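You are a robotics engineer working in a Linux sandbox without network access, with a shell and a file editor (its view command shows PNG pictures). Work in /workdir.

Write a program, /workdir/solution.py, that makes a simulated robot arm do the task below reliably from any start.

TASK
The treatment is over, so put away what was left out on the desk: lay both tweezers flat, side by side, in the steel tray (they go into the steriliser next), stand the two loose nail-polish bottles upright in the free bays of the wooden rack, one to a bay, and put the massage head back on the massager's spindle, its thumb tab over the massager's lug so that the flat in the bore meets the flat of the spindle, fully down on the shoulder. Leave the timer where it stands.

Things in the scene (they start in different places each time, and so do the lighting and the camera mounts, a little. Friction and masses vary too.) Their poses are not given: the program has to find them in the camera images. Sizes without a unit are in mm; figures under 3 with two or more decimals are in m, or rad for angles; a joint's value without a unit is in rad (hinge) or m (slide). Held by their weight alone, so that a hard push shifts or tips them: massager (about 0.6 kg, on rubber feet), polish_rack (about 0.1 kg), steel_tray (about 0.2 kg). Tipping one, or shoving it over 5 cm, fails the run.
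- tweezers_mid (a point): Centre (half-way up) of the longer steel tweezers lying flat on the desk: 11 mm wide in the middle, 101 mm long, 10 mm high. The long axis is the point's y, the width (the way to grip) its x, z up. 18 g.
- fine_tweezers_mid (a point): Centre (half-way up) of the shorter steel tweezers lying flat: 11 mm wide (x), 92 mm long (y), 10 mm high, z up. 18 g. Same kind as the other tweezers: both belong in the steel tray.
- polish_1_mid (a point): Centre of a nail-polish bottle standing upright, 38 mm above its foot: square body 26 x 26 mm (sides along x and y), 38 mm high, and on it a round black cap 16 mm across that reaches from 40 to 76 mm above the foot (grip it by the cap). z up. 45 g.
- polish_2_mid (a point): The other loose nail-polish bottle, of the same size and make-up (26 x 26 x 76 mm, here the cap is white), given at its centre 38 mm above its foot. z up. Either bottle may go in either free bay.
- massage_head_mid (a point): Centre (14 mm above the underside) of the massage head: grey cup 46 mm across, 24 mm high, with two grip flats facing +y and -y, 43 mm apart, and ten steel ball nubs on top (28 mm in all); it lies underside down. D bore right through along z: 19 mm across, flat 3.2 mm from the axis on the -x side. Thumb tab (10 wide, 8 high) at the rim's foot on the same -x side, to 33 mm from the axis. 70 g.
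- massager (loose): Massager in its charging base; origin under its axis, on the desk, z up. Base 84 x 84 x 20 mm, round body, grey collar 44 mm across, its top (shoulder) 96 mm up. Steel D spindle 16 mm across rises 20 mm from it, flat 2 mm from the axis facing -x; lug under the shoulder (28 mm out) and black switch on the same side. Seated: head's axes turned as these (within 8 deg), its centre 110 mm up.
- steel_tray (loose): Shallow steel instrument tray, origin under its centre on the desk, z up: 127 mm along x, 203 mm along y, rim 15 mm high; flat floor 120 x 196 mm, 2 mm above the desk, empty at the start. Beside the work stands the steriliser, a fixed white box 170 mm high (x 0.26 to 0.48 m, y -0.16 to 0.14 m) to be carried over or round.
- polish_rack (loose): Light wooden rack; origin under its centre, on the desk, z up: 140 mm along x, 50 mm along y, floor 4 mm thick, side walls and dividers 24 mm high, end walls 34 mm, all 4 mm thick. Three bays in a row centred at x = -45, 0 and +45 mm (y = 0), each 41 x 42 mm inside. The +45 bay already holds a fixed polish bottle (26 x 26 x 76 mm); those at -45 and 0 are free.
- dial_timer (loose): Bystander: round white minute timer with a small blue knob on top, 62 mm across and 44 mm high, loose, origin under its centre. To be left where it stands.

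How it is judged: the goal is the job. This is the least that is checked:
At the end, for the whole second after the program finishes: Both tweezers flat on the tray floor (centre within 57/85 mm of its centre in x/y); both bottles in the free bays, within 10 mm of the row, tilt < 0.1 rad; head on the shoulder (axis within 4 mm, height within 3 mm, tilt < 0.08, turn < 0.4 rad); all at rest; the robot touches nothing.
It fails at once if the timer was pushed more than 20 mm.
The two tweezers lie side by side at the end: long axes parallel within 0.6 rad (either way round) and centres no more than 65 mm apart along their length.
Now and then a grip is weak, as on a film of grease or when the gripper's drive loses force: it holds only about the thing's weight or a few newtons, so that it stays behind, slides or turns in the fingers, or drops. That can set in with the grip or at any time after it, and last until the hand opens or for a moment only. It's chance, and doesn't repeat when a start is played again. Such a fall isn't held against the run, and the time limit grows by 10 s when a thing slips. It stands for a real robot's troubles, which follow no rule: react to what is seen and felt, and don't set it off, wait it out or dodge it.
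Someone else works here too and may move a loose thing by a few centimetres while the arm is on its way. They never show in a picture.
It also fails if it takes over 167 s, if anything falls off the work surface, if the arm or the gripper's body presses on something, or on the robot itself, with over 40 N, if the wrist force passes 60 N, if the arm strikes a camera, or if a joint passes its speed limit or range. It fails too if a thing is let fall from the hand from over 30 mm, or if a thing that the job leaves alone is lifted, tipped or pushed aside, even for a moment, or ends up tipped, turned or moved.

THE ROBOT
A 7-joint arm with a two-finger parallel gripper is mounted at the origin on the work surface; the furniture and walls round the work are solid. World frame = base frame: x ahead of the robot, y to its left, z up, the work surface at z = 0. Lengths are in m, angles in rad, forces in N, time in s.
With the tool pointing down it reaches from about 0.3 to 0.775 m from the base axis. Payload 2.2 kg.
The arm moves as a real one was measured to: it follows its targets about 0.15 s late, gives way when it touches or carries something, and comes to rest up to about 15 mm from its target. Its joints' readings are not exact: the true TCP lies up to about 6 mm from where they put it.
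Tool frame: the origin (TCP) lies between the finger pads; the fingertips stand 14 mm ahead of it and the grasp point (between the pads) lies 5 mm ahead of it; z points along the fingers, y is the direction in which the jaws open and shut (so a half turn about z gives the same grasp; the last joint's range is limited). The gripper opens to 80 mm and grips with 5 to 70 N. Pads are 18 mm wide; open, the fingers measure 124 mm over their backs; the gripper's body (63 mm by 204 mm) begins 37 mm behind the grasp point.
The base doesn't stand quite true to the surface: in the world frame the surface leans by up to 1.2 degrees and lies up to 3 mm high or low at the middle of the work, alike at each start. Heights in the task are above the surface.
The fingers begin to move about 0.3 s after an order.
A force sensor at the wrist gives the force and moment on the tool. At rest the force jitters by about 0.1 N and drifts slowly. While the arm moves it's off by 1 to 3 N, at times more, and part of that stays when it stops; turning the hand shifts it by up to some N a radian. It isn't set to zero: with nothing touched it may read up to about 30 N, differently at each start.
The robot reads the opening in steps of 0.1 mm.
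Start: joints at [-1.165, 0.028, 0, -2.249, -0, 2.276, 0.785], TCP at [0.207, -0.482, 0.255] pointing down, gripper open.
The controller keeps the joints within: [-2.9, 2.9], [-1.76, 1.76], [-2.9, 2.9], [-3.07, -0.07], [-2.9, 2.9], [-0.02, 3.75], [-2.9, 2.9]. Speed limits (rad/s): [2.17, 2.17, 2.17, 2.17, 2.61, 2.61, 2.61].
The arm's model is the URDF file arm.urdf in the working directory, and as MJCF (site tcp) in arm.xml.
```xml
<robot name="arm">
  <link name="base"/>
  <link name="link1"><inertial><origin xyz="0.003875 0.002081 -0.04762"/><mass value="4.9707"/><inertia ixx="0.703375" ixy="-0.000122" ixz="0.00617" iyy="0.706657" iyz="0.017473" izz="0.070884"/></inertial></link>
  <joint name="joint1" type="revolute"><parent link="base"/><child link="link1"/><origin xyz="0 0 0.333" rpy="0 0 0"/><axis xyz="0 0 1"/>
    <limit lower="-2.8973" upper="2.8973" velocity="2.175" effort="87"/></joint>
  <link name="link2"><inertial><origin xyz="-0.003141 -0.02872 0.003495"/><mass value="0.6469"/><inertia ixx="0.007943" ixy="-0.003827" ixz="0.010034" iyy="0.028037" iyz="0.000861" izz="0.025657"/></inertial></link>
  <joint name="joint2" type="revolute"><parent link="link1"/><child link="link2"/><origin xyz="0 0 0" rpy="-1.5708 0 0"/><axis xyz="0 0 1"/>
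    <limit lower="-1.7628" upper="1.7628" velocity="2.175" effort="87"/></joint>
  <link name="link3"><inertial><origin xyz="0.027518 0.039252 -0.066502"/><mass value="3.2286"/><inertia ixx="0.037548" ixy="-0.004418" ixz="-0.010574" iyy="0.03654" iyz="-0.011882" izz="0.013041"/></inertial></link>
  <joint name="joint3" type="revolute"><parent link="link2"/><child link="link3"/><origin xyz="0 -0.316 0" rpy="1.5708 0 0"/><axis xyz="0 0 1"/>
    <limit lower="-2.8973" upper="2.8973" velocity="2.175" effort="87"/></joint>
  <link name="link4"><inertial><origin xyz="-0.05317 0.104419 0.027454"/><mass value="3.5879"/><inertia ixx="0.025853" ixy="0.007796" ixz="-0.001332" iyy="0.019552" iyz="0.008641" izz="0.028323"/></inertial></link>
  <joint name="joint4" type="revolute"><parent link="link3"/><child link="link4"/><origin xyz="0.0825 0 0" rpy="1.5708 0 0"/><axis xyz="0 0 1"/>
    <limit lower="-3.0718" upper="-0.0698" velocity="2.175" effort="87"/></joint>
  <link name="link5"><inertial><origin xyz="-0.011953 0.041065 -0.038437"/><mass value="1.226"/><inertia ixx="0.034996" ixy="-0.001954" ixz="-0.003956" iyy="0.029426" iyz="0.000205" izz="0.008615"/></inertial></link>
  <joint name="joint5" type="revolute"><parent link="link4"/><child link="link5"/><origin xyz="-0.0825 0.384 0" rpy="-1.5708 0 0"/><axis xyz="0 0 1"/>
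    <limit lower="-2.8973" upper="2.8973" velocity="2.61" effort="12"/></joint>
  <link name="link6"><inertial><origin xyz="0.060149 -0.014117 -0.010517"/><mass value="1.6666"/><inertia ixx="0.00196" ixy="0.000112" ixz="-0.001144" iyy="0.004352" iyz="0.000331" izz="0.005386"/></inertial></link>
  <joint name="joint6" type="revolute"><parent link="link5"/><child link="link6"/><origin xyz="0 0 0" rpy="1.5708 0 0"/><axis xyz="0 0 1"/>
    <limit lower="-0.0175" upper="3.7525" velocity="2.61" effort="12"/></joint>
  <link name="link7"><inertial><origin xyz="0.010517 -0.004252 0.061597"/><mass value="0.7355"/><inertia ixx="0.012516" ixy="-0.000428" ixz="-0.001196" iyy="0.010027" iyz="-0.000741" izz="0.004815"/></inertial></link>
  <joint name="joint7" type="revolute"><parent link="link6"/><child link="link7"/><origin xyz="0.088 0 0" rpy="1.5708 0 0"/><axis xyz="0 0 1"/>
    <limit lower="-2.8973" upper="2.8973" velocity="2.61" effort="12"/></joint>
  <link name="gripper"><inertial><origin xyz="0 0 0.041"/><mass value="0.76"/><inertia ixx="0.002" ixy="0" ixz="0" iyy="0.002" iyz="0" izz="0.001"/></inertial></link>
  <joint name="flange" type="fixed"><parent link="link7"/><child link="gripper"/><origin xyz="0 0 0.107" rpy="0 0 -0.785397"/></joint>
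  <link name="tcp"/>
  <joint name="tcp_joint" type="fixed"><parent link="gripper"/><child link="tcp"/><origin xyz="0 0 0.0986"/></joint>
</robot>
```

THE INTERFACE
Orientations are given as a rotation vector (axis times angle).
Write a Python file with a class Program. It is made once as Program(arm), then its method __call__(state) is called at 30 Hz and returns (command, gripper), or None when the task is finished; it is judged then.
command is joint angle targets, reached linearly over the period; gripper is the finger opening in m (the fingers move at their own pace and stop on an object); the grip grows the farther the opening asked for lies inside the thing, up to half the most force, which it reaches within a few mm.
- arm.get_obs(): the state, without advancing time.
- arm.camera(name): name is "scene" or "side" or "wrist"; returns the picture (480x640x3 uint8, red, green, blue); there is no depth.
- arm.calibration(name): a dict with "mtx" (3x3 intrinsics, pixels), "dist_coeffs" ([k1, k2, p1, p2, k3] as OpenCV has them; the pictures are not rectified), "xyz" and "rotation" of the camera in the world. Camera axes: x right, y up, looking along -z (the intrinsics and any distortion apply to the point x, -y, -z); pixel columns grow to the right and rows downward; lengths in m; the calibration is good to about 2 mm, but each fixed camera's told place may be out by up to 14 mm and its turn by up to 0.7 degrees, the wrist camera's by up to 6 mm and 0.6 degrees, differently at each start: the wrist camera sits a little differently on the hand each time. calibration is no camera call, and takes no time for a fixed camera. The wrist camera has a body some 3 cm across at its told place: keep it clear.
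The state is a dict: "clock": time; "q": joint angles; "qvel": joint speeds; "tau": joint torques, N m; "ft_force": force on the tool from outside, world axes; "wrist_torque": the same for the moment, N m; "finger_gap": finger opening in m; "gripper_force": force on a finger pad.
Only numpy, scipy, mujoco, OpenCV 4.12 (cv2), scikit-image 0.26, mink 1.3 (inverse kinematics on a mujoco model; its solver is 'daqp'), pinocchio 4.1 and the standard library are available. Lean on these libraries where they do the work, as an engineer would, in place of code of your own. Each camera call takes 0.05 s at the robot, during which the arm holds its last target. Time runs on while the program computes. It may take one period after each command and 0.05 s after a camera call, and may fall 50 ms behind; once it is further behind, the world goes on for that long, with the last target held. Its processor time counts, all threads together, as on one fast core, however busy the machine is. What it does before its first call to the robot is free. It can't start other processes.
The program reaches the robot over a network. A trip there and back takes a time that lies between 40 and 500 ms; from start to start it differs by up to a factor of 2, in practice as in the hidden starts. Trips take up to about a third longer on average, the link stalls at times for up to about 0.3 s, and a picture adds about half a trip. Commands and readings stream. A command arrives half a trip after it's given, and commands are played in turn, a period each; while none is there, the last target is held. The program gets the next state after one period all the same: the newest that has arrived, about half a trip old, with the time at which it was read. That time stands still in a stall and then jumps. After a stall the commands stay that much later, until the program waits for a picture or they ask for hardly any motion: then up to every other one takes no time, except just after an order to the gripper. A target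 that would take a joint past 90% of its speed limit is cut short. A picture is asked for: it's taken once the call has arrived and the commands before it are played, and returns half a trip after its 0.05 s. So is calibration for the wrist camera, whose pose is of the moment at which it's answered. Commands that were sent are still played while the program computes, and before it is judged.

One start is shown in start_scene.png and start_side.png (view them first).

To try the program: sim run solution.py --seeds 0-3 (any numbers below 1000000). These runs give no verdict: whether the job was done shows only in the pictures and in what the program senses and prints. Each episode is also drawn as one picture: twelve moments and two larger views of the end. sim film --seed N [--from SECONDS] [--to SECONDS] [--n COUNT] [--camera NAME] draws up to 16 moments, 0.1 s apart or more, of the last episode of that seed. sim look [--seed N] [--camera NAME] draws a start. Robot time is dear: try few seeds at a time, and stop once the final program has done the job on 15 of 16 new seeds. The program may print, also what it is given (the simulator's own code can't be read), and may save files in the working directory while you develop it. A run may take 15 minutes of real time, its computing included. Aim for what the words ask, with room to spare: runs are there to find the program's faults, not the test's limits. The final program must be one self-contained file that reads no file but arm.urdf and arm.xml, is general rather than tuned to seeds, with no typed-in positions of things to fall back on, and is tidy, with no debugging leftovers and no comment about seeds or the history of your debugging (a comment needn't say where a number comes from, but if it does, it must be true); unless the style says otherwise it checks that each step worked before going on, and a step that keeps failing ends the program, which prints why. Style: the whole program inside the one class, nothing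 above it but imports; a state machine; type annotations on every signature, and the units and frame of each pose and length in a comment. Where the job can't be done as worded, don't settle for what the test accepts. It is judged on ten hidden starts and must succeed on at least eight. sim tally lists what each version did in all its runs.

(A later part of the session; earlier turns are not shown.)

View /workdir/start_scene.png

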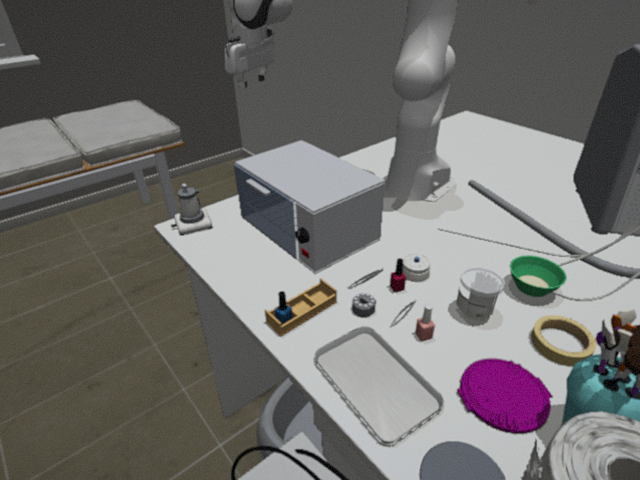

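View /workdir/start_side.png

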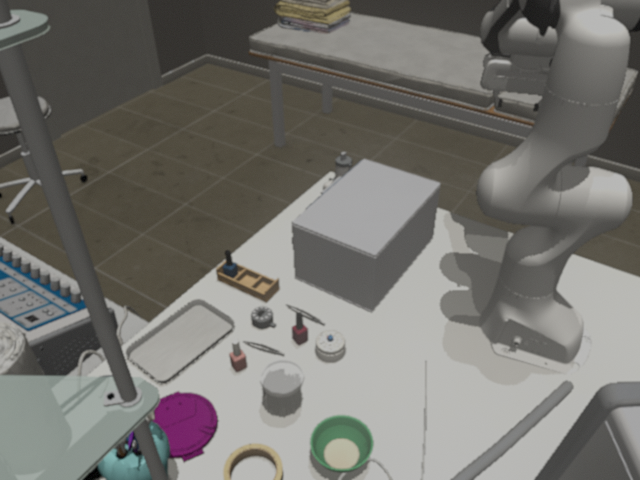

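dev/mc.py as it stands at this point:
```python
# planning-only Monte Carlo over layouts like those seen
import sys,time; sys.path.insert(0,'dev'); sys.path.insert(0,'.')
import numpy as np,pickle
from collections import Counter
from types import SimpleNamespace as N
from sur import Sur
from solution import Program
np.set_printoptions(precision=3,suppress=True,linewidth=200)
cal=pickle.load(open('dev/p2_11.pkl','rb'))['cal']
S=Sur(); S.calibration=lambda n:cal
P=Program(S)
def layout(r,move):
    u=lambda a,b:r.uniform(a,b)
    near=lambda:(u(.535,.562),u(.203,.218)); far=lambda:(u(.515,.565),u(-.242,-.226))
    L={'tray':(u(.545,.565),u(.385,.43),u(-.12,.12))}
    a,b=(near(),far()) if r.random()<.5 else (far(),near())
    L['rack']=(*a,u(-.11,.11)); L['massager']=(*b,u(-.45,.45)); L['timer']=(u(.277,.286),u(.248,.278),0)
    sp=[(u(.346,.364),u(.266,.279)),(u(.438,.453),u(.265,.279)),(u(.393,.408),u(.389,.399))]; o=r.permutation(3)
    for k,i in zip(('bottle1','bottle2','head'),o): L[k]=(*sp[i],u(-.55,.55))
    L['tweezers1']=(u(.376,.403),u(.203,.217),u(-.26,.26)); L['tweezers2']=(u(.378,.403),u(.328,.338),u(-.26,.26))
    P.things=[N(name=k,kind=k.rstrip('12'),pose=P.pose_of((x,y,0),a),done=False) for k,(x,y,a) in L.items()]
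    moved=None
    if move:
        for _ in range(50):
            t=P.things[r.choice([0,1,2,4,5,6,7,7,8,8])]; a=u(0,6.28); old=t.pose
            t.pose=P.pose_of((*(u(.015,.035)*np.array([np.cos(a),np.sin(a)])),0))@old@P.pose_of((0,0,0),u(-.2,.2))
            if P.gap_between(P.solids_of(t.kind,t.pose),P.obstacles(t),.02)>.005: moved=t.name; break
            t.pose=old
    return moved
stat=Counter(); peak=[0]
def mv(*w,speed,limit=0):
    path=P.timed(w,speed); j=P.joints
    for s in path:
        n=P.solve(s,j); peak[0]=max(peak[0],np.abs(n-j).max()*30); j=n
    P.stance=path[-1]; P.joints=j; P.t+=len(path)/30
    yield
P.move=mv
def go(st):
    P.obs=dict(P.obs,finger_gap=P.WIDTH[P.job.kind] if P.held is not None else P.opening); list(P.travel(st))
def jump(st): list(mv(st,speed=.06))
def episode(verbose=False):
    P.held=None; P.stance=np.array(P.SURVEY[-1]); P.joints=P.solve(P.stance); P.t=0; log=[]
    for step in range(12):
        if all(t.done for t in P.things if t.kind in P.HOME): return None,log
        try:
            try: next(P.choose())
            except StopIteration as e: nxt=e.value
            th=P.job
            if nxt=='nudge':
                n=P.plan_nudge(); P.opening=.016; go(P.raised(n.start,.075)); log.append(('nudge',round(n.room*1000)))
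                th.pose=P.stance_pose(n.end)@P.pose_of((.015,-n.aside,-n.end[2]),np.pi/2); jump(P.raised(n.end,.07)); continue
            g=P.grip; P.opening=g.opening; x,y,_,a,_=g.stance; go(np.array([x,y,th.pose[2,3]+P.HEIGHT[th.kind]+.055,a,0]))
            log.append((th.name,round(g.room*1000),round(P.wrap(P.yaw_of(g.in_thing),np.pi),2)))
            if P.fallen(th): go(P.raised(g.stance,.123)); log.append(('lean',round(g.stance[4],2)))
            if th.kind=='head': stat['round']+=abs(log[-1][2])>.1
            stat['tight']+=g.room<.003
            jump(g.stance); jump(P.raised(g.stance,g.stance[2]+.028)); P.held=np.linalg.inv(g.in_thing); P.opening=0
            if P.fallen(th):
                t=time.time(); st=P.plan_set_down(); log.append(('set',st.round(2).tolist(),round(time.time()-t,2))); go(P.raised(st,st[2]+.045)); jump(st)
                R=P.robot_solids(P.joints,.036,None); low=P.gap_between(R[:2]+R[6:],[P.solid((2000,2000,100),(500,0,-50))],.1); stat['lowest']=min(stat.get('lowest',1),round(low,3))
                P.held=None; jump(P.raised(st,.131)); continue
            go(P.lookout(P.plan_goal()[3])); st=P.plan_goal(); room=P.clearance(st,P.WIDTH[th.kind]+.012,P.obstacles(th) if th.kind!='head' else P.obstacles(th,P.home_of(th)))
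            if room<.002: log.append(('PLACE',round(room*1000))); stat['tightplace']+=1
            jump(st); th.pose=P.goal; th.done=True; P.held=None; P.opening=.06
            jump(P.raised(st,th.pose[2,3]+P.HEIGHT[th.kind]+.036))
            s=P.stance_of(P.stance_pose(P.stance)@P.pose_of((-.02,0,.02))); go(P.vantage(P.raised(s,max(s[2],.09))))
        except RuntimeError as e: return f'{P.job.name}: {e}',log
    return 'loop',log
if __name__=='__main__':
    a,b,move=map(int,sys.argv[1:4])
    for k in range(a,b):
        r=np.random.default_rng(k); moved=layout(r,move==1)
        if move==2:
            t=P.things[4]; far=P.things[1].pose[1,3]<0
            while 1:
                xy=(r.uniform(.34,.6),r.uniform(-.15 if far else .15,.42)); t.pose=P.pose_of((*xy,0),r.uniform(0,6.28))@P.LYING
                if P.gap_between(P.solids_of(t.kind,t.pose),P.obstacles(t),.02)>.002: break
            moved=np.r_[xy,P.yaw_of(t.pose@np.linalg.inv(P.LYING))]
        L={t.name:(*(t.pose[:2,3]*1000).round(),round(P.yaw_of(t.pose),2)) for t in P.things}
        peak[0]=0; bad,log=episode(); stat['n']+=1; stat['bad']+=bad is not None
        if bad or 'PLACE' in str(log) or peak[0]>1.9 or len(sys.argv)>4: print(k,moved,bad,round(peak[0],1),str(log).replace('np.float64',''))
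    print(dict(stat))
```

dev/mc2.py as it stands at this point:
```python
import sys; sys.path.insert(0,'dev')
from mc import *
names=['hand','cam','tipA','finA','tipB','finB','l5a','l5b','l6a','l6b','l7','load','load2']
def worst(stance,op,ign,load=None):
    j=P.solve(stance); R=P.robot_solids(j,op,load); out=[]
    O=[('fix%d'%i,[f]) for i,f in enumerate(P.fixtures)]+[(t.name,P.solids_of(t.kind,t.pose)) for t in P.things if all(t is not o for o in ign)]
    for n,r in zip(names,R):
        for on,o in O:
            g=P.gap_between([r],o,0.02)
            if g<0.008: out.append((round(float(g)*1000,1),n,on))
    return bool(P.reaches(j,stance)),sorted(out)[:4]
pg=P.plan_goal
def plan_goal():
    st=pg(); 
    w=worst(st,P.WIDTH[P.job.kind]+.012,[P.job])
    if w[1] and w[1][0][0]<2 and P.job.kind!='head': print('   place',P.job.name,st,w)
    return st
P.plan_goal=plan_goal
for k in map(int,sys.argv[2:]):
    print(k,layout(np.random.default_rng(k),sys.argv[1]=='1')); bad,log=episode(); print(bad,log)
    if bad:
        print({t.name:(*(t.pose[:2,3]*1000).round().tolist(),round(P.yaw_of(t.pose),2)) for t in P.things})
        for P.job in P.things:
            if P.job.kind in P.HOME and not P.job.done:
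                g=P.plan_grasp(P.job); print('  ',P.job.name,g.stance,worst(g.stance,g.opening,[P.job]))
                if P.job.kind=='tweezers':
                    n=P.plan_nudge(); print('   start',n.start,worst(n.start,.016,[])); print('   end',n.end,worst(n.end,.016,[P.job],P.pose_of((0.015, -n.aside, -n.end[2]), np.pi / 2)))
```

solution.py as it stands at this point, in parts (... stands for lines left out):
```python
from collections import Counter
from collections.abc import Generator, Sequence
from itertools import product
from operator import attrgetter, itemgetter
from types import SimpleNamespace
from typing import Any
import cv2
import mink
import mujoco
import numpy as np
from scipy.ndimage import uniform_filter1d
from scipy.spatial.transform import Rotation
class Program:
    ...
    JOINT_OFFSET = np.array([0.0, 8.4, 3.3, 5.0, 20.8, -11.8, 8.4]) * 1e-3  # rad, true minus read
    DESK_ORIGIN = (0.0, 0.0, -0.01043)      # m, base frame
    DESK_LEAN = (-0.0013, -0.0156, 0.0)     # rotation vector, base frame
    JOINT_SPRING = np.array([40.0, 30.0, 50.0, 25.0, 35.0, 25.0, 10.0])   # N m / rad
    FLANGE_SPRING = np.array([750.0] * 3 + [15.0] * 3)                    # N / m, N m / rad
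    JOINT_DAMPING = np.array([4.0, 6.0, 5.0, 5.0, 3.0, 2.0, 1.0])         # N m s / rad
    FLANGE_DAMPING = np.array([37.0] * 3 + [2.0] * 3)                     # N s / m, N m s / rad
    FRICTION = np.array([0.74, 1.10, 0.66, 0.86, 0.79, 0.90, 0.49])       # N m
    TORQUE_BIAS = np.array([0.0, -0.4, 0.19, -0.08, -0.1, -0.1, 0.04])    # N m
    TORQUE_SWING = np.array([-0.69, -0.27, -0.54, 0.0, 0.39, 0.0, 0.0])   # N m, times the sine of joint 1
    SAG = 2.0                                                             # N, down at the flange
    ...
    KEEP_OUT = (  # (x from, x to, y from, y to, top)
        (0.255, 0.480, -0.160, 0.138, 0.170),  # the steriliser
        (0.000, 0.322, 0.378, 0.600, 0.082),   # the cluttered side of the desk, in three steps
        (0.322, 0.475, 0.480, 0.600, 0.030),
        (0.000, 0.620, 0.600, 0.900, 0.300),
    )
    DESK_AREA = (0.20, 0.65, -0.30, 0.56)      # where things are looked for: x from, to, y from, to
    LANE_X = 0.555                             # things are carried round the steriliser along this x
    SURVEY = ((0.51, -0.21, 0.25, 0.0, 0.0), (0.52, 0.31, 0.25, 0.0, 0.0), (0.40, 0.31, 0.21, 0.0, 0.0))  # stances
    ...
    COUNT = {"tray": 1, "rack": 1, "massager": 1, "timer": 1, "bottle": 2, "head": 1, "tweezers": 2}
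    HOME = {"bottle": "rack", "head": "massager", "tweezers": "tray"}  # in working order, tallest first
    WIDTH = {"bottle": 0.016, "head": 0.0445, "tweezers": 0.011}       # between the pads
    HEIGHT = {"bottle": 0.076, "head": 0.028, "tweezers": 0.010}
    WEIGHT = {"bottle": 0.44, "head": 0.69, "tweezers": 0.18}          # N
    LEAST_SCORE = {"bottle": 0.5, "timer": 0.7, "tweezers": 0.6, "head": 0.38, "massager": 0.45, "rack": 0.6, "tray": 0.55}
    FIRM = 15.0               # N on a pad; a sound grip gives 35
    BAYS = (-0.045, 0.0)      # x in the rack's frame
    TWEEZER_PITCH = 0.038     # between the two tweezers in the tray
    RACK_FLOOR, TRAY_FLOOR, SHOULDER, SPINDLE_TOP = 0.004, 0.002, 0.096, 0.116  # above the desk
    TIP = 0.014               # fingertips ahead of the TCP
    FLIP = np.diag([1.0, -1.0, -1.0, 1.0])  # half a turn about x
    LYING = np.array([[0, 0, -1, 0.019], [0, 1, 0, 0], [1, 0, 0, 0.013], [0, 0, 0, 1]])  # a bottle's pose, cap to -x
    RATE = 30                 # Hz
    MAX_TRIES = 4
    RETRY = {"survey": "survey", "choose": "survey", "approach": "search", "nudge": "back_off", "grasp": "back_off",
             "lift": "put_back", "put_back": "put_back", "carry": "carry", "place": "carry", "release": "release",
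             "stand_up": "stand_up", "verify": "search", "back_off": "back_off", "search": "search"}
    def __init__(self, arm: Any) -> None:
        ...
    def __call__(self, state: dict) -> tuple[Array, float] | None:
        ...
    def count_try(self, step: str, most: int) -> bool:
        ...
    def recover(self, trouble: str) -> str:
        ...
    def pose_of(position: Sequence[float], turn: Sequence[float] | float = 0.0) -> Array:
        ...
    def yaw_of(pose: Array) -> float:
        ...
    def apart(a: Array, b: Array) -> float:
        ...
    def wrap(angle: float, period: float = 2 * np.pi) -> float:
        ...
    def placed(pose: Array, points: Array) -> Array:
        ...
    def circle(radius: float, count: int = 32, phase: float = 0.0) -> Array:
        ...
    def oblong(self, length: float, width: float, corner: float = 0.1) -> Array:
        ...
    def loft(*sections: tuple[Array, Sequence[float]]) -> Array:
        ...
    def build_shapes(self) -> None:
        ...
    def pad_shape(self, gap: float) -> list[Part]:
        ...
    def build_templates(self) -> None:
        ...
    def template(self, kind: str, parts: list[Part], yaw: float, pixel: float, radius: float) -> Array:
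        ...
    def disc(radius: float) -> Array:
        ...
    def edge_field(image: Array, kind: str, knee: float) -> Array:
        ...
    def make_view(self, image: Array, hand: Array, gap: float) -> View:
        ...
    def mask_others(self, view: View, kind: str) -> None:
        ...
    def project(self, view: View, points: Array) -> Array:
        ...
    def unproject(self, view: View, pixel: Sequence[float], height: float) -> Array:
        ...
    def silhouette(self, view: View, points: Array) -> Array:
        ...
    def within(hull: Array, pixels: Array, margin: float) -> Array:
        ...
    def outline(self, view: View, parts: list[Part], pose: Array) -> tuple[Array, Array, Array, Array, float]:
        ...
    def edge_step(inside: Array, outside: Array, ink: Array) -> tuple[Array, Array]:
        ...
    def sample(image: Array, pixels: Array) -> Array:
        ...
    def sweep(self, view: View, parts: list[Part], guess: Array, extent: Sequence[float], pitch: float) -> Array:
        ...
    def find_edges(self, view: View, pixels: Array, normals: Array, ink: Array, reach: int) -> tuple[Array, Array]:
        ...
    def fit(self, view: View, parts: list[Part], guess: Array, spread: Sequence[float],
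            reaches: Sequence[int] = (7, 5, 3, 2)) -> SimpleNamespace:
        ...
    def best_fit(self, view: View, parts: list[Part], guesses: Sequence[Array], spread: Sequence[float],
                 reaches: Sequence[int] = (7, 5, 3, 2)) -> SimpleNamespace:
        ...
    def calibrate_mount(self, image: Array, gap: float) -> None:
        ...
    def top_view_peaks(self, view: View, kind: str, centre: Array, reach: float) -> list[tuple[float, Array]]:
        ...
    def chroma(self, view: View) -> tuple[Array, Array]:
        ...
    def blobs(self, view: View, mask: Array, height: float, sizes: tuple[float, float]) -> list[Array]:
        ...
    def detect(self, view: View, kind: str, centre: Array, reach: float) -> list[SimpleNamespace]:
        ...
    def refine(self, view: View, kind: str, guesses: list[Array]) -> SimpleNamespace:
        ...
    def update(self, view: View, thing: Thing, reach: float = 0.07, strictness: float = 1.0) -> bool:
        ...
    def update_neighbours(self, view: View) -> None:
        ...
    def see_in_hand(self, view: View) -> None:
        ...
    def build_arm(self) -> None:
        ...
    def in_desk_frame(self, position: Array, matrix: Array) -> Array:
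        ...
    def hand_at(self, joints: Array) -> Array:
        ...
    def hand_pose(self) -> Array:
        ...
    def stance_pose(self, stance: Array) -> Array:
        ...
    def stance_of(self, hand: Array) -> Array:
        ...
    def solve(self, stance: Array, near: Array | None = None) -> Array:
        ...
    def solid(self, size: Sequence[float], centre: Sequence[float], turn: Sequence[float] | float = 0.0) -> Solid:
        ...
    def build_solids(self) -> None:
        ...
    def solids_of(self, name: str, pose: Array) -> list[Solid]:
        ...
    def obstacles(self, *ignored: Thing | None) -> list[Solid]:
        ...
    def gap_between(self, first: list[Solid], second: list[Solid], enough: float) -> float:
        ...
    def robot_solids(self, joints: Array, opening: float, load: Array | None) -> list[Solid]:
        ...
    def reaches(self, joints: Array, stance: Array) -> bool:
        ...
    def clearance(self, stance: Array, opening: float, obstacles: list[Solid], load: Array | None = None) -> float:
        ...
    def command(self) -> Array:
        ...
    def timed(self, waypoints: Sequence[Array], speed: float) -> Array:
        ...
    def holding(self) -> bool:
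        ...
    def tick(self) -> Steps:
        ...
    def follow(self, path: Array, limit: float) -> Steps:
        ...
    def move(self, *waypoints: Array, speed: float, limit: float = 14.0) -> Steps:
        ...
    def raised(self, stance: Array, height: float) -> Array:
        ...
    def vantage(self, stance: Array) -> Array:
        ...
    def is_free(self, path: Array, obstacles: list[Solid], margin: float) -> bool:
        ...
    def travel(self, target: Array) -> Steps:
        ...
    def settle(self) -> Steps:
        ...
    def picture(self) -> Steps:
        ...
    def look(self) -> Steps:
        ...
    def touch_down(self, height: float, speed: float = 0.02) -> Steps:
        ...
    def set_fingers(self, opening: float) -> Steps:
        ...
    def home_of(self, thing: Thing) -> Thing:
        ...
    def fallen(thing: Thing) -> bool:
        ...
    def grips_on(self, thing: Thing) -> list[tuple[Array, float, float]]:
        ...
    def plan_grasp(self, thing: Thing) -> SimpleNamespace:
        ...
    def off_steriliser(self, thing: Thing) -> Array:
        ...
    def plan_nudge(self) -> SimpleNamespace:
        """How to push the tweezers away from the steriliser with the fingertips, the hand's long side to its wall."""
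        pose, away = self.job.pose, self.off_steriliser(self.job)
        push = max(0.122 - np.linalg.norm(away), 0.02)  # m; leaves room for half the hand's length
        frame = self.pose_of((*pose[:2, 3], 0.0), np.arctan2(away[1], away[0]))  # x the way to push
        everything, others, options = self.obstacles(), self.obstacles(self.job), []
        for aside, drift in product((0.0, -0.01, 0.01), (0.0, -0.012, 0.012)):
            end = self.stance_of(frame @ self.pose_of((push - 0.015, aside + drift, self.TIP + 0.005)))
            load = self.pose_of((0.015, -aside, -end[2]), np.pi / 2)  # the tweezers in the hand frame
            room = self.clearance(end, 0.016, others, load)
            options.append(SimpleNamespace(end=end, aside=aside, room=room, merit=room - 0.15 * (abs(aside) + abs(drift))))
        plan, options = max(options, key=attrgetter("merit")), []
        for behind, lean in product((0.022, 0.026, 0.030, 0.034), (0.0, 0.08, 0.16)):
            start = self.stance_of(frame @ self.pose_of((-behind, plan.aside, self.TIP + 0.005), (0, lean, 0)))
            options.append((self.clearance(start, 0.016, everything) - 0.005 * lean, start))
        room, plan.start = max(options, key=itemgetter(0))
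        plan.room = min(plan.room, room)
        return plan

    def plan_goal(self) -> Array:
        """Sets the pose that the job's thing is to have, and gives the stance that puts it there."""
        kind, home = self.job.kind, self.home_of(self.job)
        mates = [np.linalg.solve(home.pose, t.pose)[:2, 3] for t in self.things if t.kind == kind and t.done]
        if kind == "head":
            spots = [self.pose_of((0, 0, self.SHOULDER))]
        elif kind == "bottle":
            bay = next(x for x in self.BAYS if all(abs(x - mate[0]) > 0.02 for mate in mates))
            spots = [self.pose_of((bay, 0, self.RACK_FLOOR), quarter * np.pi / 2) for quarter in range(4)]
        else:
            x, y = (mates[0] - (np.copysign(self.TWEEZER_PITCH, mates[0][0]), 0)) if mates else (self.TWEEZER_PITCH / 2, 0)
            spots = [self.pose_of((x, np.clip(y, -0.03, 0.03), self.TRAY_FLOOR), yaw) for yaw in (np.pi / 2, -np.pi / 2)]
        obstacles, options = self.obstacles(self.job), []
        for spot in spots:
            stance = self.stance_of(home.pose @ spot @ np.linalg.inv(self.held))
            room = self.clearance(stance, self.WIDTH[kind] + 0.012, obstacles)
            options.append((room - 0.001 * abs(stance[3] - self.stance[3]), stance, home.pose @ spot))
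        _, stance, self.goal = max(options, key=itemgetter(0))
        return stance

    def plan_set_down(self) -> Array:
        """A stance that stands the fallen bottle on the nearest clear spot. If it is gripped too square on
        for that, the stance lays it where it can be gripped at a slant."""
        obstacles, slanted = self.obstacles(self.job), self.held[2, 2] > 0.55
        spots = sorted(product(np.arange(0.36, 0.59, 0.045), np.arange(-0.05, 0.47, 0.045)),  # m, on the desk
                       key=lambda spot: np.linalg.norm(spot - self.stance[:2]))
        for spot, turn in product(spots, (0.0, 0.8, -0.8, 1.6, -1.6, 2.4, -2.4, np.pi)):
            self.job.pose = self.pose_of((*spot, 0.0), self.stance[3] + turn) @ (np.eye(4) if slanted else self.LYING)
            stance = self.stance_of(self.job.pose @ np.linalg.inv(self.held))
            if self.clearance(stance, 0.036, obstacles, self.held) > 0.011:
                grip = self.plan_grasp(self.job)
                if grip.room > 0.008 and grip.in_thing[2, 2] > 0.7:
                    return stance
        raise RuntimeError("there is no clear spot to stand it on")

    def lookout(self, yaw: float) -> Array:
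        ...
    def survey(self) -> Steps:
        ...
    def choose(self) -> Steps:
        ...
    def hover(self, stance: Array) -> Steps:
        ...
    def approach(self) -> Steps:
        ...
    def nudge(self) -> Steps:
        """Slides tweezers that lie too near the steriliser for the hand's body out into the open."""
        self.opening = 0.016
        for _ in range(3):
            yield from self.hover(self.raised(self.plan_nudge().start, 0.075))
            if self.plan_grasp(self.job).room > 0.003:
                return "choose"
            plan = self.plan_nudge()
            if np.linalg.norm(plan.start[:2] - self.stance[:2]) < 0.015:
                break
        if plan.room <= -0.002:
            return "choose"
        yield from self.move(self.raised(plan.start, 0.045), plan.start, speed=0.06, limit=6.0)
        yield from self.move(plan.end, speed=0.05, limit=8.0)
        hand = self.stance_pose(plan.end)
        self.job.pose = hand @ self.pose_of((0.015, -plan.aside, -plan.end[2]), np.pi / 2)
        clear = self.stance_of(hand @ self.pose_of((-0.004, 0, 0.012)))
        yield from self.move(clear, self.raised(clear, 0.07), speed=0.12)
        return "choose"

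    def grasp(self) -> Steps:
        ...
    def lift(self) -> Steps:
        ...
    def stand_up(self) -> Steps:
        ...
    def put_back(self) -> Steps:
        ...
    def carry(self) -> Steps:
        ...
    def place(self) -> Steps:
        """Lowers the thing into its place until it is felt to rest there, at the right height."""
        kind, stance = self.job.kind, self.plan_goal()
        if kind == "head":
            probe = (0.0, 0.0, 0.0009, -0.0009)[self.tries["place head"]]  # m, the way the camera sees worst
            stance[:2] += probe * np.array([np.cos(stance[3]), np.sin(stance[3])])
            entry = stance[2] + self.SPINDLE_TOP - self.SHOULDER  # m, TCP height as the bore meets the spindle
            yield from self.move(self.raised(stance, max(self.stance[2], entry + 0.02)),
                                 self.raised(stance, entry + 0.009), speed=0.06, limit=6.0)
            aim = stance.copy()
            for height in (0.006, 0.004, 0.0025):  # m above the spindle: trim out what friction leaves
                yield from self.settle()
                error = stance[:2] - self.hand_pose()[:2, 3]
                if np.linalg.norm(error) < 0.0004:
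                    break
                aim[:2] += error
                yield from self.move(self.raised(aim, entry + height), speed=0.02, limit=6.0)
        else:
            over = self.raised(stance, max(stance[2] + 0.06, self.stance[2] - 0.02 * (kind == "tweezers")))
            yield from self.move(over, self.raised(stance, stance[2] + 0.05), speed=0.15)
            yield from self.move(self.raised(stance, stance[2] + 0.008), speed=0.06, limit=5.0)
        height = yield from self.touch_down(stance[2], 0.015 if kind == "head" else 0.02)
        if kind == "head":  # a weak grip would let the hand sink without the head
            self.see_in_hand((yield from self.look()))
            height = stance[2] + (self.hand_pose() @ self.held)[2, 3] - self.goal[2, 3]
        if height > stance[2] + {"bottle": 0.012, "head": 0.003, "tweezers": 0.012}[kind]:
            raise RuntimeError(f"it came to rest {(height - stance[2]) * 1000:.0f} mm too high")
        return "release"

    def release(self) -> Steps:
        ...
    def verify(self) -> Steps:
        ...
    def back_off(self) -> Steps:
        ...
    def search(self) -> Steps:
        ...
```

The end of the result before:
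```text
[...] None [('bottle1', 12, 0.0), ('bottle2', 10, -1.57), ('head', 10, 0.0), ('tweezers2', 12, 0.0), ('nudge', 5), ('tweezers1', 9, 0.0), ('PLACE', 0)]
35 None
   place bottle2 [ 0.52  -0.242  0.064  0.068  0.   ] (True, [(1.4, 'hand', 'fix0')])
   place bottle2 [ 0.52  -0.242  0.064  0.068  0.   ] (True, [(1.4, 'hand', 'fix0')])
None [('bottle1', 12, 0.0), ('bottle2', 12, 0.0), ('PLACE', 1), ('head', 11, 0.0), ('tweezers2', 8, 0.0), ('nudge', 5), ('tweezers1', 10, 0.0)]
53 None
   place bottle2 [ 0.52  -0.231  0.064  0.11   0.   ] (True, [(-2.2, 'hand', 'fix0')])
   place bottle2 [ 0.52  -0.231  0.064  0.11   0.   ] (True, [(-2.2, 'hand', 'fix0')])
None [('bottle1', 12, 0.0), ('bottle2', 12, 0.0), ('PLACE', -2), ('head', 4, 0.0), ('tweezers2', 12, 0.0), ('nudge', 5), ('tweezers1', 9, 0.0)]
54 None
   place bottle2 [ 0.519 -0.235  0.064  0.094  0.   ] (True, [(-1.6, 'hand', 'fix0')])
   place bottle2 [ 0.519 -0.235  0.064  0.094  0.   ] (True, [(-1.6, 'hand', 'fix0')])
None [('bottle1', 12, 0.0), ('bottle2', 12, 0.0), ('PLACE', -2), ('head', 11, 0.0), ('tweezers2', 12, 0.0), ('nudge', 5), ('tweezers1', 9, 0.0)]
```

```bash
cd /workdir && python - <<'E'
s=open('solution.py').read()
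def rep(a,b,n=1):
    global s
    assert s.count(a)==n,(a,s.count(a)); s=s.replace(a,b)
a=s.index('        everything, others, options = self.obstacles(), self.obstacles(self.job), []'); b=s.index('    def plan_goal(')
s=s[:a]+'''        everything, others, options = self.obstacles(), self.obstacles(self.job), []
        offsets = product((0.0, -0.012, 0.012, -0.025, 0.025), (0.0, -0.012, 0.012))  # m, along the wall
        for aside, drift in sorted(offsets, key=np.linalg.norm):
            starts = [self.stance_of(frame @ self.pose_of((-behind, aside, self.TIP + 0.005), (0, lean, 0)))
                      for behind, lean in product((0.022, 0.026, 0.030, 0.034), (0.0, 0.08, 0.16))]
            start = max(starts, key=lambda stance: self.clearance(stance, self.COMB, everything) - 0.005 * stance[4])
            end = self.stance_of(frame @ self.pose_of((push - 0.015, aside + drift, self.TIP + 0.005)))
            load = self.pose_of((0.015, -aside, -end[2]), np.pi / 2)  # the tweezers in the hand frame
            room = min(self.clearance(start, self.COMB, everything), self.clearance((start + end) / 2, self.COMB, others),
                       self.clearance(end, self.COMB, others, load))
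            options.append(SimpleNamespace(start=start, end=end, load=load, room=room))
            if room > 0.003:
                break
        return max(options, key=attrgetter("room"))

'''+s[b:]
rep('''        self.opening = 0.016
''','''        self.opening = self.COMB
''')
rep('''        self.job.pose = hand @ self.pose_of((0.015, -plan.aside, -plan.end[2]), np.pi / 2)
''','''        self.job.pose = hand @ plan.load
''')
rep('''    TIP = 0.014  ''','''    COMB = 0.020              # opening at which the fingertips push the tweezers along
    TIP = 0.014  ''')
a=s.index('        if kind == "head":\n            spots = ['); b=s.index('    def plan_set_down(')
s=s[:a]+'''        if kind == "head":
            spot, sides, turns = (0, 0, self.SHOULDER), (0.0,), (0.0,)
        elif kind == "bottle":
            bay = max(self.BAYS, key=lambda x: sum(abs(x - mate[0]) for mate in mates))
            spot, sides, turns = (bay, 0, self.RACK_FLOOR), np.arange(4) * np.pi / 2, (0.0, 0.2, -0.2)
        else:
            x, y = (mates[0] - (np.copysign(self.TWEEZER_PITCH, mates[0][0]), 0)) if mates else (self.TWEEZER_PITCH / 2, 0)
            spot, sides, turns = (x, np.clip(y, -0.03, 0.03), self.TRAY_FLOOR), (np.pi / 2, -np.pi / 2), (0.0,)
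        obstacles, options = self.obstacles(self.job), []
        for side, turn in product(sides, turns):
            goal = home.pose @ self.pose_of(spot, side + turn)
            stance = self.stance_of(goal @ np.linalg.inv(self.held))
            room = self.clearance(stance, self.WIDTH[kind] + 0.012, obstacles)
            options.append((min(room, 0.008) - 0.001 * abs(stance[3] - self.stance[3]) - 0.015 * abs(turn), stance, goal))
        _, stance, self.goal = max(options, key=itemgetter(0))
        return stance

'''+s[b:]
open('solution.py','w').write(s)
E
sed -i 's/th.pose=P.stance_pose(n.end)@P.pose_of((.015,-n.aside,-n.end\[2\]),np.pi\/2)/th.pose=P.stance_pose(n.end)@n.load/; s/P.opening=.016/P.opening=P.COMB/; s/if room<.002: log/if room<.002 and th.kind!="tweezers": log/' dev/mc.py
sed -i 's/P.pose_of((0.015, -n.aside, -n.end\[2\]), np.pi \/ 2)/n.load/; s/,.016,/,P.COMB,/g; s/P.job.kind!=.head.: print/P.job.kind=="bottle": print/' dev/mc2.py
cat > dev/mc.sh <<'E'
export OMP_NUM_THREADS=1; for i in 0 1 2 3; do python dev/mc.py $((i*$2)) $((i*$2+$2)) $1 $3 > dev/mc$i.txt 2>&1 & done; wait; cat dev/mc[0-3].txt
E
bash dev/mc.sh 0 50; echo; bash dev/mc.sh 1 50
```

```text
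3 None None 1.6 [('bottle1', 12, 0.0), ('bottle2', 12, 0.0), ('tweezers2', 12, 0.0), ('head', 1, -0.8), ('PLACE', 1), ('nudge', 5), ('tweezers1', 10, 0.0)]
{'tight': np.int64(1), 'round': 18, 'n': 50, 'bad': 0, 'tightplace': 1}
{'tight': np.int64(0), 'round': 21, 'n': 50, 'bad': 0}
{'tight': np.int64(0), 'round': 11, 'n': 50, 'bad': 0}
{'tight': np.int64(1), 'round': 20, 'n': 50, 'bad': 0}

3 bottle2 None 1.6 [('bottle1', 12, 0.0), ('bottle2', 12, 0.0), ('tweezers2', 12, 0.0), ('head', 1, -0.8), ('PLACE', 1), ('nudge', 5), ('tweezers1', 10, 0.0)]
31 tweezers1 tweezers1: there is no room to grip it 1.6 [('bottle1', 12, 0.0), ('bottle2', 12, -1.57), ('head', 9, 0.0), ('tweezers2', 12, 0.2)]
42 rack None 1.6 [('bottle1', 12, 0.0), ('PLACE', -3), ('bottle2', 10, 1.57), ('head', 7, 0.0), ('tweezers2', 12, 0.0), ('nudge', 6), ('tweezers1', 11, 0.0)]
{'tight': np.int64(1), 'round': 19, 'n': 50, 'bad': 1, 'tightplace': 2}
62 tweezers1 tweezers1: there is no room to grip it 1.6 [('bottle1', 12, 0.0), ('bottle2', 10, -1.57), ('head', 9, 0.0), ('tweezers2', 12, 0.0)]
71 rack None 1.6 [('bottle1', 12, 0.0), ('bottle2', 12, 0.0), ('PLACE', 0), ('head', 4, 0.0), ('tweezers2', 10, 0.0), ('nudge', 5), ('tweezers1', 10, 0.0)]
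92 head None 1.9 [('bottle1', 12, 0.0), ('bottle2', 11, -1.57), ('nudge', 4), ('tweezers1', 10, 0.0), ('head', 2, 0.0), ('tweezers2', 12, 0.0)]
{'tight': np.int64(2), 'round': 22, 'n': 50, 'bad': 1, 'tightplace': 1}
114 tweezers1 tweezers1: there is no room to grip it 1.6 [('bottle1', 12, 0.0), ('bottle2', 12, 0.0), ('head', 7, 0.0), ('tweezers2', 12, 0.0)]
132 bottle1 bottle2: no free way to the next stance 1.6 [('bottle1', 12, 0.0)]
142 tweezers1 tweezers1: there is no room to grip it 1.6 [('bottle1', 12, 0.0), ('bottle2', 12, -1.57), ('head', 5, 0.0), ('tweezers2', 12, 0.0)]
{'tight': np.int64(1), 'round': 10, 'n': 50, 'bad': 3}
167 tweezers1 tweezers2: no free way to the next stance 1.6 [('bottle1', 12, 0.0), ('bottle2', 12, 1.57), ('tweezers2', 8, 0.2)]
168 tweezers1 tweezers1: there is no room to grip it 1.6 [('bottle1', 10, 0.0), ('bottle2', 12, 0.0), ('head', 9, 0.0), ('tweezers2', 12, 0.0)]
190 tray tweezers2: no free way to the next stance 1.6 [('bottle1', 12, 0.0), ('bottle2', 12, 0.0), ('head', 8, -0.55), ('tweezers2', 12, 0.0)]
194 tweezers1 tweezers1: there is no room to grip it 1.6 [('bottle1', 12, 0.0), ('bottle2', 10, -1.57), ('head', 6, -0.55), ('tweezers2', 12, 0.0)]
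{'tight': np.int64(4), 'round': 21, 'n': 50, 'bad': 4}
```

```bash
cd /workdir && cat >> dev/mc2.py <<'E'
    if bad and 'free way' in bad: print('   at',P.stance,P.opening,P.held is not None,worst(P.stance,max(P.opening,P.obs['finger_gap']),[P.job] if P.held is not None else [],P.held),'to',P.tgt,worst(P.tgt,max(P.opening,P.obs['finger_gap']),[P.job] if P.held is not None else [],P.held))
E
sed -i 's/^def go(st):/def go(st):\n    P.tgt=st/' dev/mc.py; OMP_NUM_THREADS=1 python dev/mc2.py 1 31 62 114 142 168 194 132 167 190 42 3
```

```text
31 tweezers1
tweezers1: there is no room to grip it [('bottle1', 12, 0.0), ('bottle2', 12, -1.57), ('head', 9, 0.0), ('tweezers2', 12, 0.2)]
{'tray': (563.0, 388.0, 0.04), 'rack': (553.0, 204.0, 0.11), 'massager': (518.0, -239.0, -0.18), 'timer': (282.0, 278.0, 0.0), 'bottle1': (509.0, 199.0, 1.68), 'bottle2': (553.0, 204.0, 1.68), 'head': (518.0, -239.0, -0.18), 'tweezers1': (381.0, 181.0, 0.16), 'tweezers2': (582.0, 389.0, -1.53)}
   tweezers1 [0.381 0.181 0.014 3.097 0.   ] (True, [(-59.8, 'hand', 'fix0'), (-3.4, 'l5a', 'fix0'), (-2.4, 'l6a', 'fix0'), (-1.5, 'l6b', 'fix0')])
   start [0.356 0.159 0.019 1.571 0.16 ] (True, [(-7.2, 'l7', 'fix0'), (-4.5, 'hand', 'fix0'), (0.6, 'tipA', 'tweezers1'), (5.8, 'tipB', 'tweezers1')])
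   end [0.356 0.245 0.019 1.571 0.   ] (True, [(4.2, 'l6a', 'fix0'), (7.0, 'hand', 'timer')])
62 tweezers1
tweezers1: there is no room to grip it [('bottle1', 12, 0.0), ('bottle2', 10, -1.57), ('head', 9, 0.0), ('tweezers2', 12, 0.0)]
{'tray': (557.0, 419.0, 0.07), 'rack': (554.0, 217.0, 0.07), 'massager': (541.0, -228.0, -0.24), 'timer': (284.0, 249.0, 0.0), 'bottle1': (509.0, 214.0, 1.64), 'bottle2': (554.0, 217.0, -1.5), 'head': (541.0, -228.0, -0.24), 'tweezers1': (369.0, 174.0, 0.15), 'tweezers2': (576.0, 420.0, 1.64)}
   tweezers1 [0.379 0.176 0.014 0.153 0.   ] (True, [(-67.8, 'hand', 'fix0'), (-7.2, 'l7', 'fix0'), (-5.3, 'finB', 'fix0'), (-3.4, 'l5a', 'fix0')])
   start [0.369 0.152 0.019 1.571 0.16 ] (True, [(-14.4, 'l7', 'fix0'), (-11.7, 'hand', 'fix0'), (2.7, 'tipA', 'fix0'), (2.7, 'tipB', 'fix0')])
   end [0.369 0.245 0.019 1.571 0.   ] (True, [(3.2, 'load', 'timer'), (4.6, 'l6a', 'fix0'), (7.0, 'hand', 'timer')])
114 tweezers1
tweezers1: there is no room to grip it [('bottle1', 12, 0.0), ('bottle2', 12, 0.0), ('head', 7, 0.0), ('tweezers2', 12, 0.0)]
{'tray': (560.0, 391.0, -0.02), 'rack': (545.0, -232.0, 0.09), 'massager': (547.0, 211.0, -0.35), 'timer': (278.0, 248.0, 0.0), 'bottle1': (501.0, -236.0, -1.48), 'bottle2': (545.0, -232.0, 0.09), 'head': (547.0, 211.0, -0.35), 'tweezers1': (398.0, 172.0, -0.3), 'tweezers2': (579.0, 391.0, 1.55)}
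   tweezers1 [0.398 0.172 0.014 2.641 0.   ] (True, [(-71.1, 'hand', 'fix0'), (-11.5, 'l7', 'fix0'), (-8.3, 'finA', 'fix0'), (-3.4, 'l5a', 'fix0')])
   start [0.423 0.15  0.019 1.571 0.16 ] (True, [(-17.2, 'l7', 'fix0'), (-14.5, 'hand', 'fix0'), (-6.3, 'tipB', 'tweezers1'), (-2.3, 'hand', 'massager')])
   end [0.423 0.245 0.019 1.571 0.   ] (True, [(-10.8, 'hand', 'head'), (-7.9, 'hand', 'massager'), (6.6, 'l6a', 'fix0')])
142 tweezers1
tweezers1: there is no room to grip it [('bottle1', 12, 0.0), ('bottle2', 12, -1.57), ('head', 5, 0.0), ('tweezers2', 12, 0.0)]
{'tray': (545.0, 390.0, 0.04), 'rack': (554.0, -227.0, -0.03), 'massager': (541.0, 207.0, -0.04), 'timer': (282.0, 272.0, 0.0), 'bottle1': (509.0, -226.0, 1.54), 'bottle2': (554.0, -227.0, 1.54), 'head': (541.0, 207.0, -0.04), 'tweezers1': (348.0, 209.0, 0.07), 'tweezers2': (564.0, 391.0, -1.54)}
   tweezers1 [0.348 0.209 0.014 3.41  0.   ] (True, [(-35.6, 'hand', 'fix0'), (-2.4, 'l6a', 'fix0'), (4.1, 'l5a', 'fix0'), (6.0, 'hand', 'timer')])
   start [0.373 0.183 0.019 1.571 0.16 ] (True, [(6.1, 'tipB', 'tweezers1')])
   end [0.385 0.245 0.019 1.571 0.   ] (True, [(-2.6, 'load', 'timer'), (5.1, 'l6a', 'fix0'), (7.0, 'hand', 'timer')])
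168 tweezers1
tweezers1: there is no room to grip it [('bottle1', 10, 0.0), ('bottle2', 12, 0.0), ('head', 9, 0.0), ('tweezers2', 12, 0.0)]
{'tray': (550.0, 387.0, 0.08), 'rack': (545.0, -236.0, -0.09), 'massager': (538.0, 210.0, -0.07), 'timer': (285.0, 272.0, 0.0), 'bottle1': (500.0, -233.0, 1.48), 'bottle2': (545.0, -236.0, -0.09), 'head': (538.0, 210.0, -0.07), 'tweezers1': (383.0, 186.0, -0.28), 'tweezers2': (569.0, 388.0, -1.49)}
   tweezers1 [ 0.383  0.186  0.014 -0.076  0.   ] (True, [(-56.0, 'hand', 'fix0'), (-2.4, 'l6a', 'fix0'), (-2.3, 'l5a', 'fix0'), (3.1, 'l6b', 'fix0')])
   start [0.371 0.164 0.019 1.571 0.16 ] (True, [(-2.7, 'l7', 'fix0'), (0.0, 'tipA', 'tweezers1'), (0.1, 'hand', 'fix0'), (4.2, 'tipB', 'tweezers1')])
   end [0.371 0.245 0.019 1.571 0.   ] (True, [(4.6, 'l6a', 'fix0'), (7.0, 'hand', 'timer')])
194 tweezers1
tweezers1: there is no room to grip it [('bottle1', 12, 0.0), ('bottle2', 10, -1.57), ('head', 6, -0.55), ('tweezers2', 12, 0.0)]
{'tray': (562.0, 424.0, -0.06), 'rack': (548.0, 217.0, 0.1), 'massager': (530.0, -237.0, -0.07), 'timer': (286.0, 251.0, 0.0), 'bottle1': (503.0, 213.0, 1.67), 'bottle2': (548.0, 217.0, -1.47), 'head': (530.0, -237.0, -0.07), 'tweezers1': (416.0, 181.0, 0.0), 'tweezers2': (581.0, 423.0, 1.51)}
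   tweezers1 [0.416 0.181 0.014 0.005 0.   ] (True, [(-59.4, 'hand', 'fix0'), (-2.4, 'l6a', 'fix0'), (-2.2, 'l7', 'fix0'), (-2.1, 'l5a', 'fix0')])
   start [0.404 0.159 0.019 1.571 0.16 ] (True, [(-8.0, 'l7', 'fix0'), (-5.2, 'hand', 'fix0'), (4.4, 'hand', 'bottle1'), (6.8, 'l5a', 'fix0')])
   end [0.392 0.245 0.019 1.571 0.   ] (True, [(0.4, 'hand', 'bottle1'), (5.4, 'l6a', 'fix0'), (7.0, 'hand', 'timer')])
132 bottle1
bottle2: no free way to the next stance [('bottle1', 12, 0.0)]
{'tray': (548.0, 421.0, 0.06), 'rack': (557.0, -232.0, 0.1), 'massager': (550.0, 217.0, -0.19), 'timer': (286.0, 277.0, 0.0), 'bottle1': (512.0, -237.0, -1.47), 'bottle2': (447.0, 268.0, 0.28), 'head': (404.0, 391.0, 0.13), 'tweezers1': (382.0, 214.0, 0.15), 'tweezers2': (388.0, 333.0, -0.12)}
   bottle2 [ 0.447  0.268  0.06  -1.286  0.   ] (True, [])
   head [0.404 0.391 0.019 0.13  0.   ] (True, [(6.1, 'tipB', 'tweezers2')])
   tweezers1 [0.392 0.216 0.014 0.15  0.   ] (True, [(-27.8, 'hand', 'fix0'), (-2.4, 'l6a', 'fix0')])
   start [0.357 0.18  0.019 1.571 0.16 ] (True, [])
   end [0.345 0.245 0.019 1.571 0.   ] (True, [(-8.2, 'hand', 'bottle2'), (2.2, 'finA', 'timer'), (3.8, 'l6a', 'fix0'), (4.7, 'load', 'timer')])
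   tweezers2 [0.378 0.332 0.014 0.082 0.   ] (True, [(5.2, 'finA', 'head')])
   start [0.388 0.311 0.019 1.571 0.16 ] (True, [(5.2, 'tipB', 'tweezers2')])
   end [0.388 0.338 0.019 1.571 0.   ] (True, [])
   at [ 0.51  -0.217  0.136 -1.467  0.   ] 0.044 False (True, []) to [ 0.447  0.268  0.131 -1.286  0.   ] (True, [])
167 tweezers1
tweezers2: no free way to the next stance [('bottle1', 12, 0.0), ('bottle2', 12, 1.57), ('tweezers2', 8, 0.2)]
{'tray': (547.0, 414.0, 0.02), 'rack': (557.0, 209.0, 0.09), 'massager': (534.0, -229.0, -0.17), 'timer': (283.0, 263.0, 0.0), 'bottle1': (512.0, 205.0, -1.48), 'bottle2': (557.0, 209.0, 1.66), 'head': (356.0, 267.0, -0.22), 'tweezers1': (376.0, 236.0, 0.16), 'tweezers2': (382.0, 335.0, -0.14)}
   head [ 0.356  0.267  0.026 -0.217  0.   ] (True, [(2.0, 'tipB', 'tweezers1')])
   tweezers1 [ 0.386  0.236  0.014 -0.041  0.   ] (True, [(-5.6, 'hand', 'fix0'), (-2.3, 'l6a', 'fix0'), (-1.7, 'finA', 'head'), (-0.7, 'tipA', 'head')])
   start [0.351 0.206 0.019 1.571 0.08 ] (True, [(7.7, 'tipA', 'tweezers1')])
   end [0.351 0.245 0.019 1.571 0.   ] (True, [(-10.0, 'load', 'head'), (-8.9, 'tipB', 'head'), (-3.5, 'tipA', 'head'), (1.0, 'finA', 'head')])
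   tweezers2 [0.382 0.335 0.014 0.058 0.   ] (True, [(7.8, 'finB', 'head')])
   start [0.382 0.309 0.019 1.571 0.08 ] (True, [(8.0, 'tipA', 'head'), (8.0, 'tipB', 'tweezers2')])
   end [0.382 0.34  0.019 1.571 0.   ] (True, [(6.5, 'hand', 'fix1')])
   at [0.382 0.335 0.042 0.058 0.   ] 0 True (True, []) to [ 0.539  0.453  0.26  -1.353  0.   ] (False, [])
190 tray
tweezers2: no free way to the next stance [('bottle1', 12, 0.0), ('bottle2', 12, 0.0), ('head', 8, -0.55), ('tweezers2', 12, 0.0)]
{'tray': (584.0, 399.0, 0.19), 'rack': (544.0, -228.0, 0.05), 'massager': (552.0, 205.0, 0.44), 'timer': (279.0, 275.0, 0.0), 'bottle1': (500.0, -230.0, -1.52), 'bottle2': (544.0, -228.0, 0.05), 'head': (552.0, 205.0, 0.44), 'tweezers1': (386.0, 210.0, 0.02), 'tweezers2': (390.0, 337.0, 0.05)}
   tweezers1 [0.376 0.21  0.014 0.018 0.   ] (True, [(-30.8, 'hand', 'fix0'), (-2.4, 'l6a', 'fix0')])
   start [0.386 0.184 0.019 1.571 0.16 ] (True, [])
   end [0.386 0.245 0.019 1.571 0.   ] (True, [(5.2, 'l6a', 'fix0'), (7.0, 'hand', 'timer')])
   tweezers2 [0.39  0.337 0.014 0.051 0.   ] (True, [])
   start [0.39  0.307 0.019 1.571 0.16 ] (True, [])
   end [0.39  0.342 0.019 1.571 0.   ] (True, [(4.8, 'hand', 'fix1')])
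   at [0.39  0.337 0.042 0.051 0.   ] 0 True (True, []) to [ 0.577  0.439  0.26  -1.382  0.   ] (False, [])
42 rack
   place bottle1 [ 0.465 -0.202  0.064 -1.665  0.   ] (True, [(-2.8, 'l7', 'fix0'), (1.3, 'hand', 'fix0')])
   place bottle1 [ 0.465 -0.202  0.064 -1.665  0.   ] (True, [(-2.8, 'l7', 'fix0'), (1.3, 'hand', 'fix0')])
None [('bottle1', 12, 0.0), ('PLACE', -3), ('bottle2', 10, 1.57), ('head', 7, 0.0), ('tweezers2', 12, 0.0), ('nudge', 6), ('tweezers1', 11, 0.0)]
3 bottle2
None [('bottle1', 12, 0.0), ('bottle2', 12, 0.0), ('tweezers2', 12, 0.0), ('head', 1, -0.8), ('PLACE', 1), ('nudge', 5), ('tweezers1', 10, 0.0)]
```

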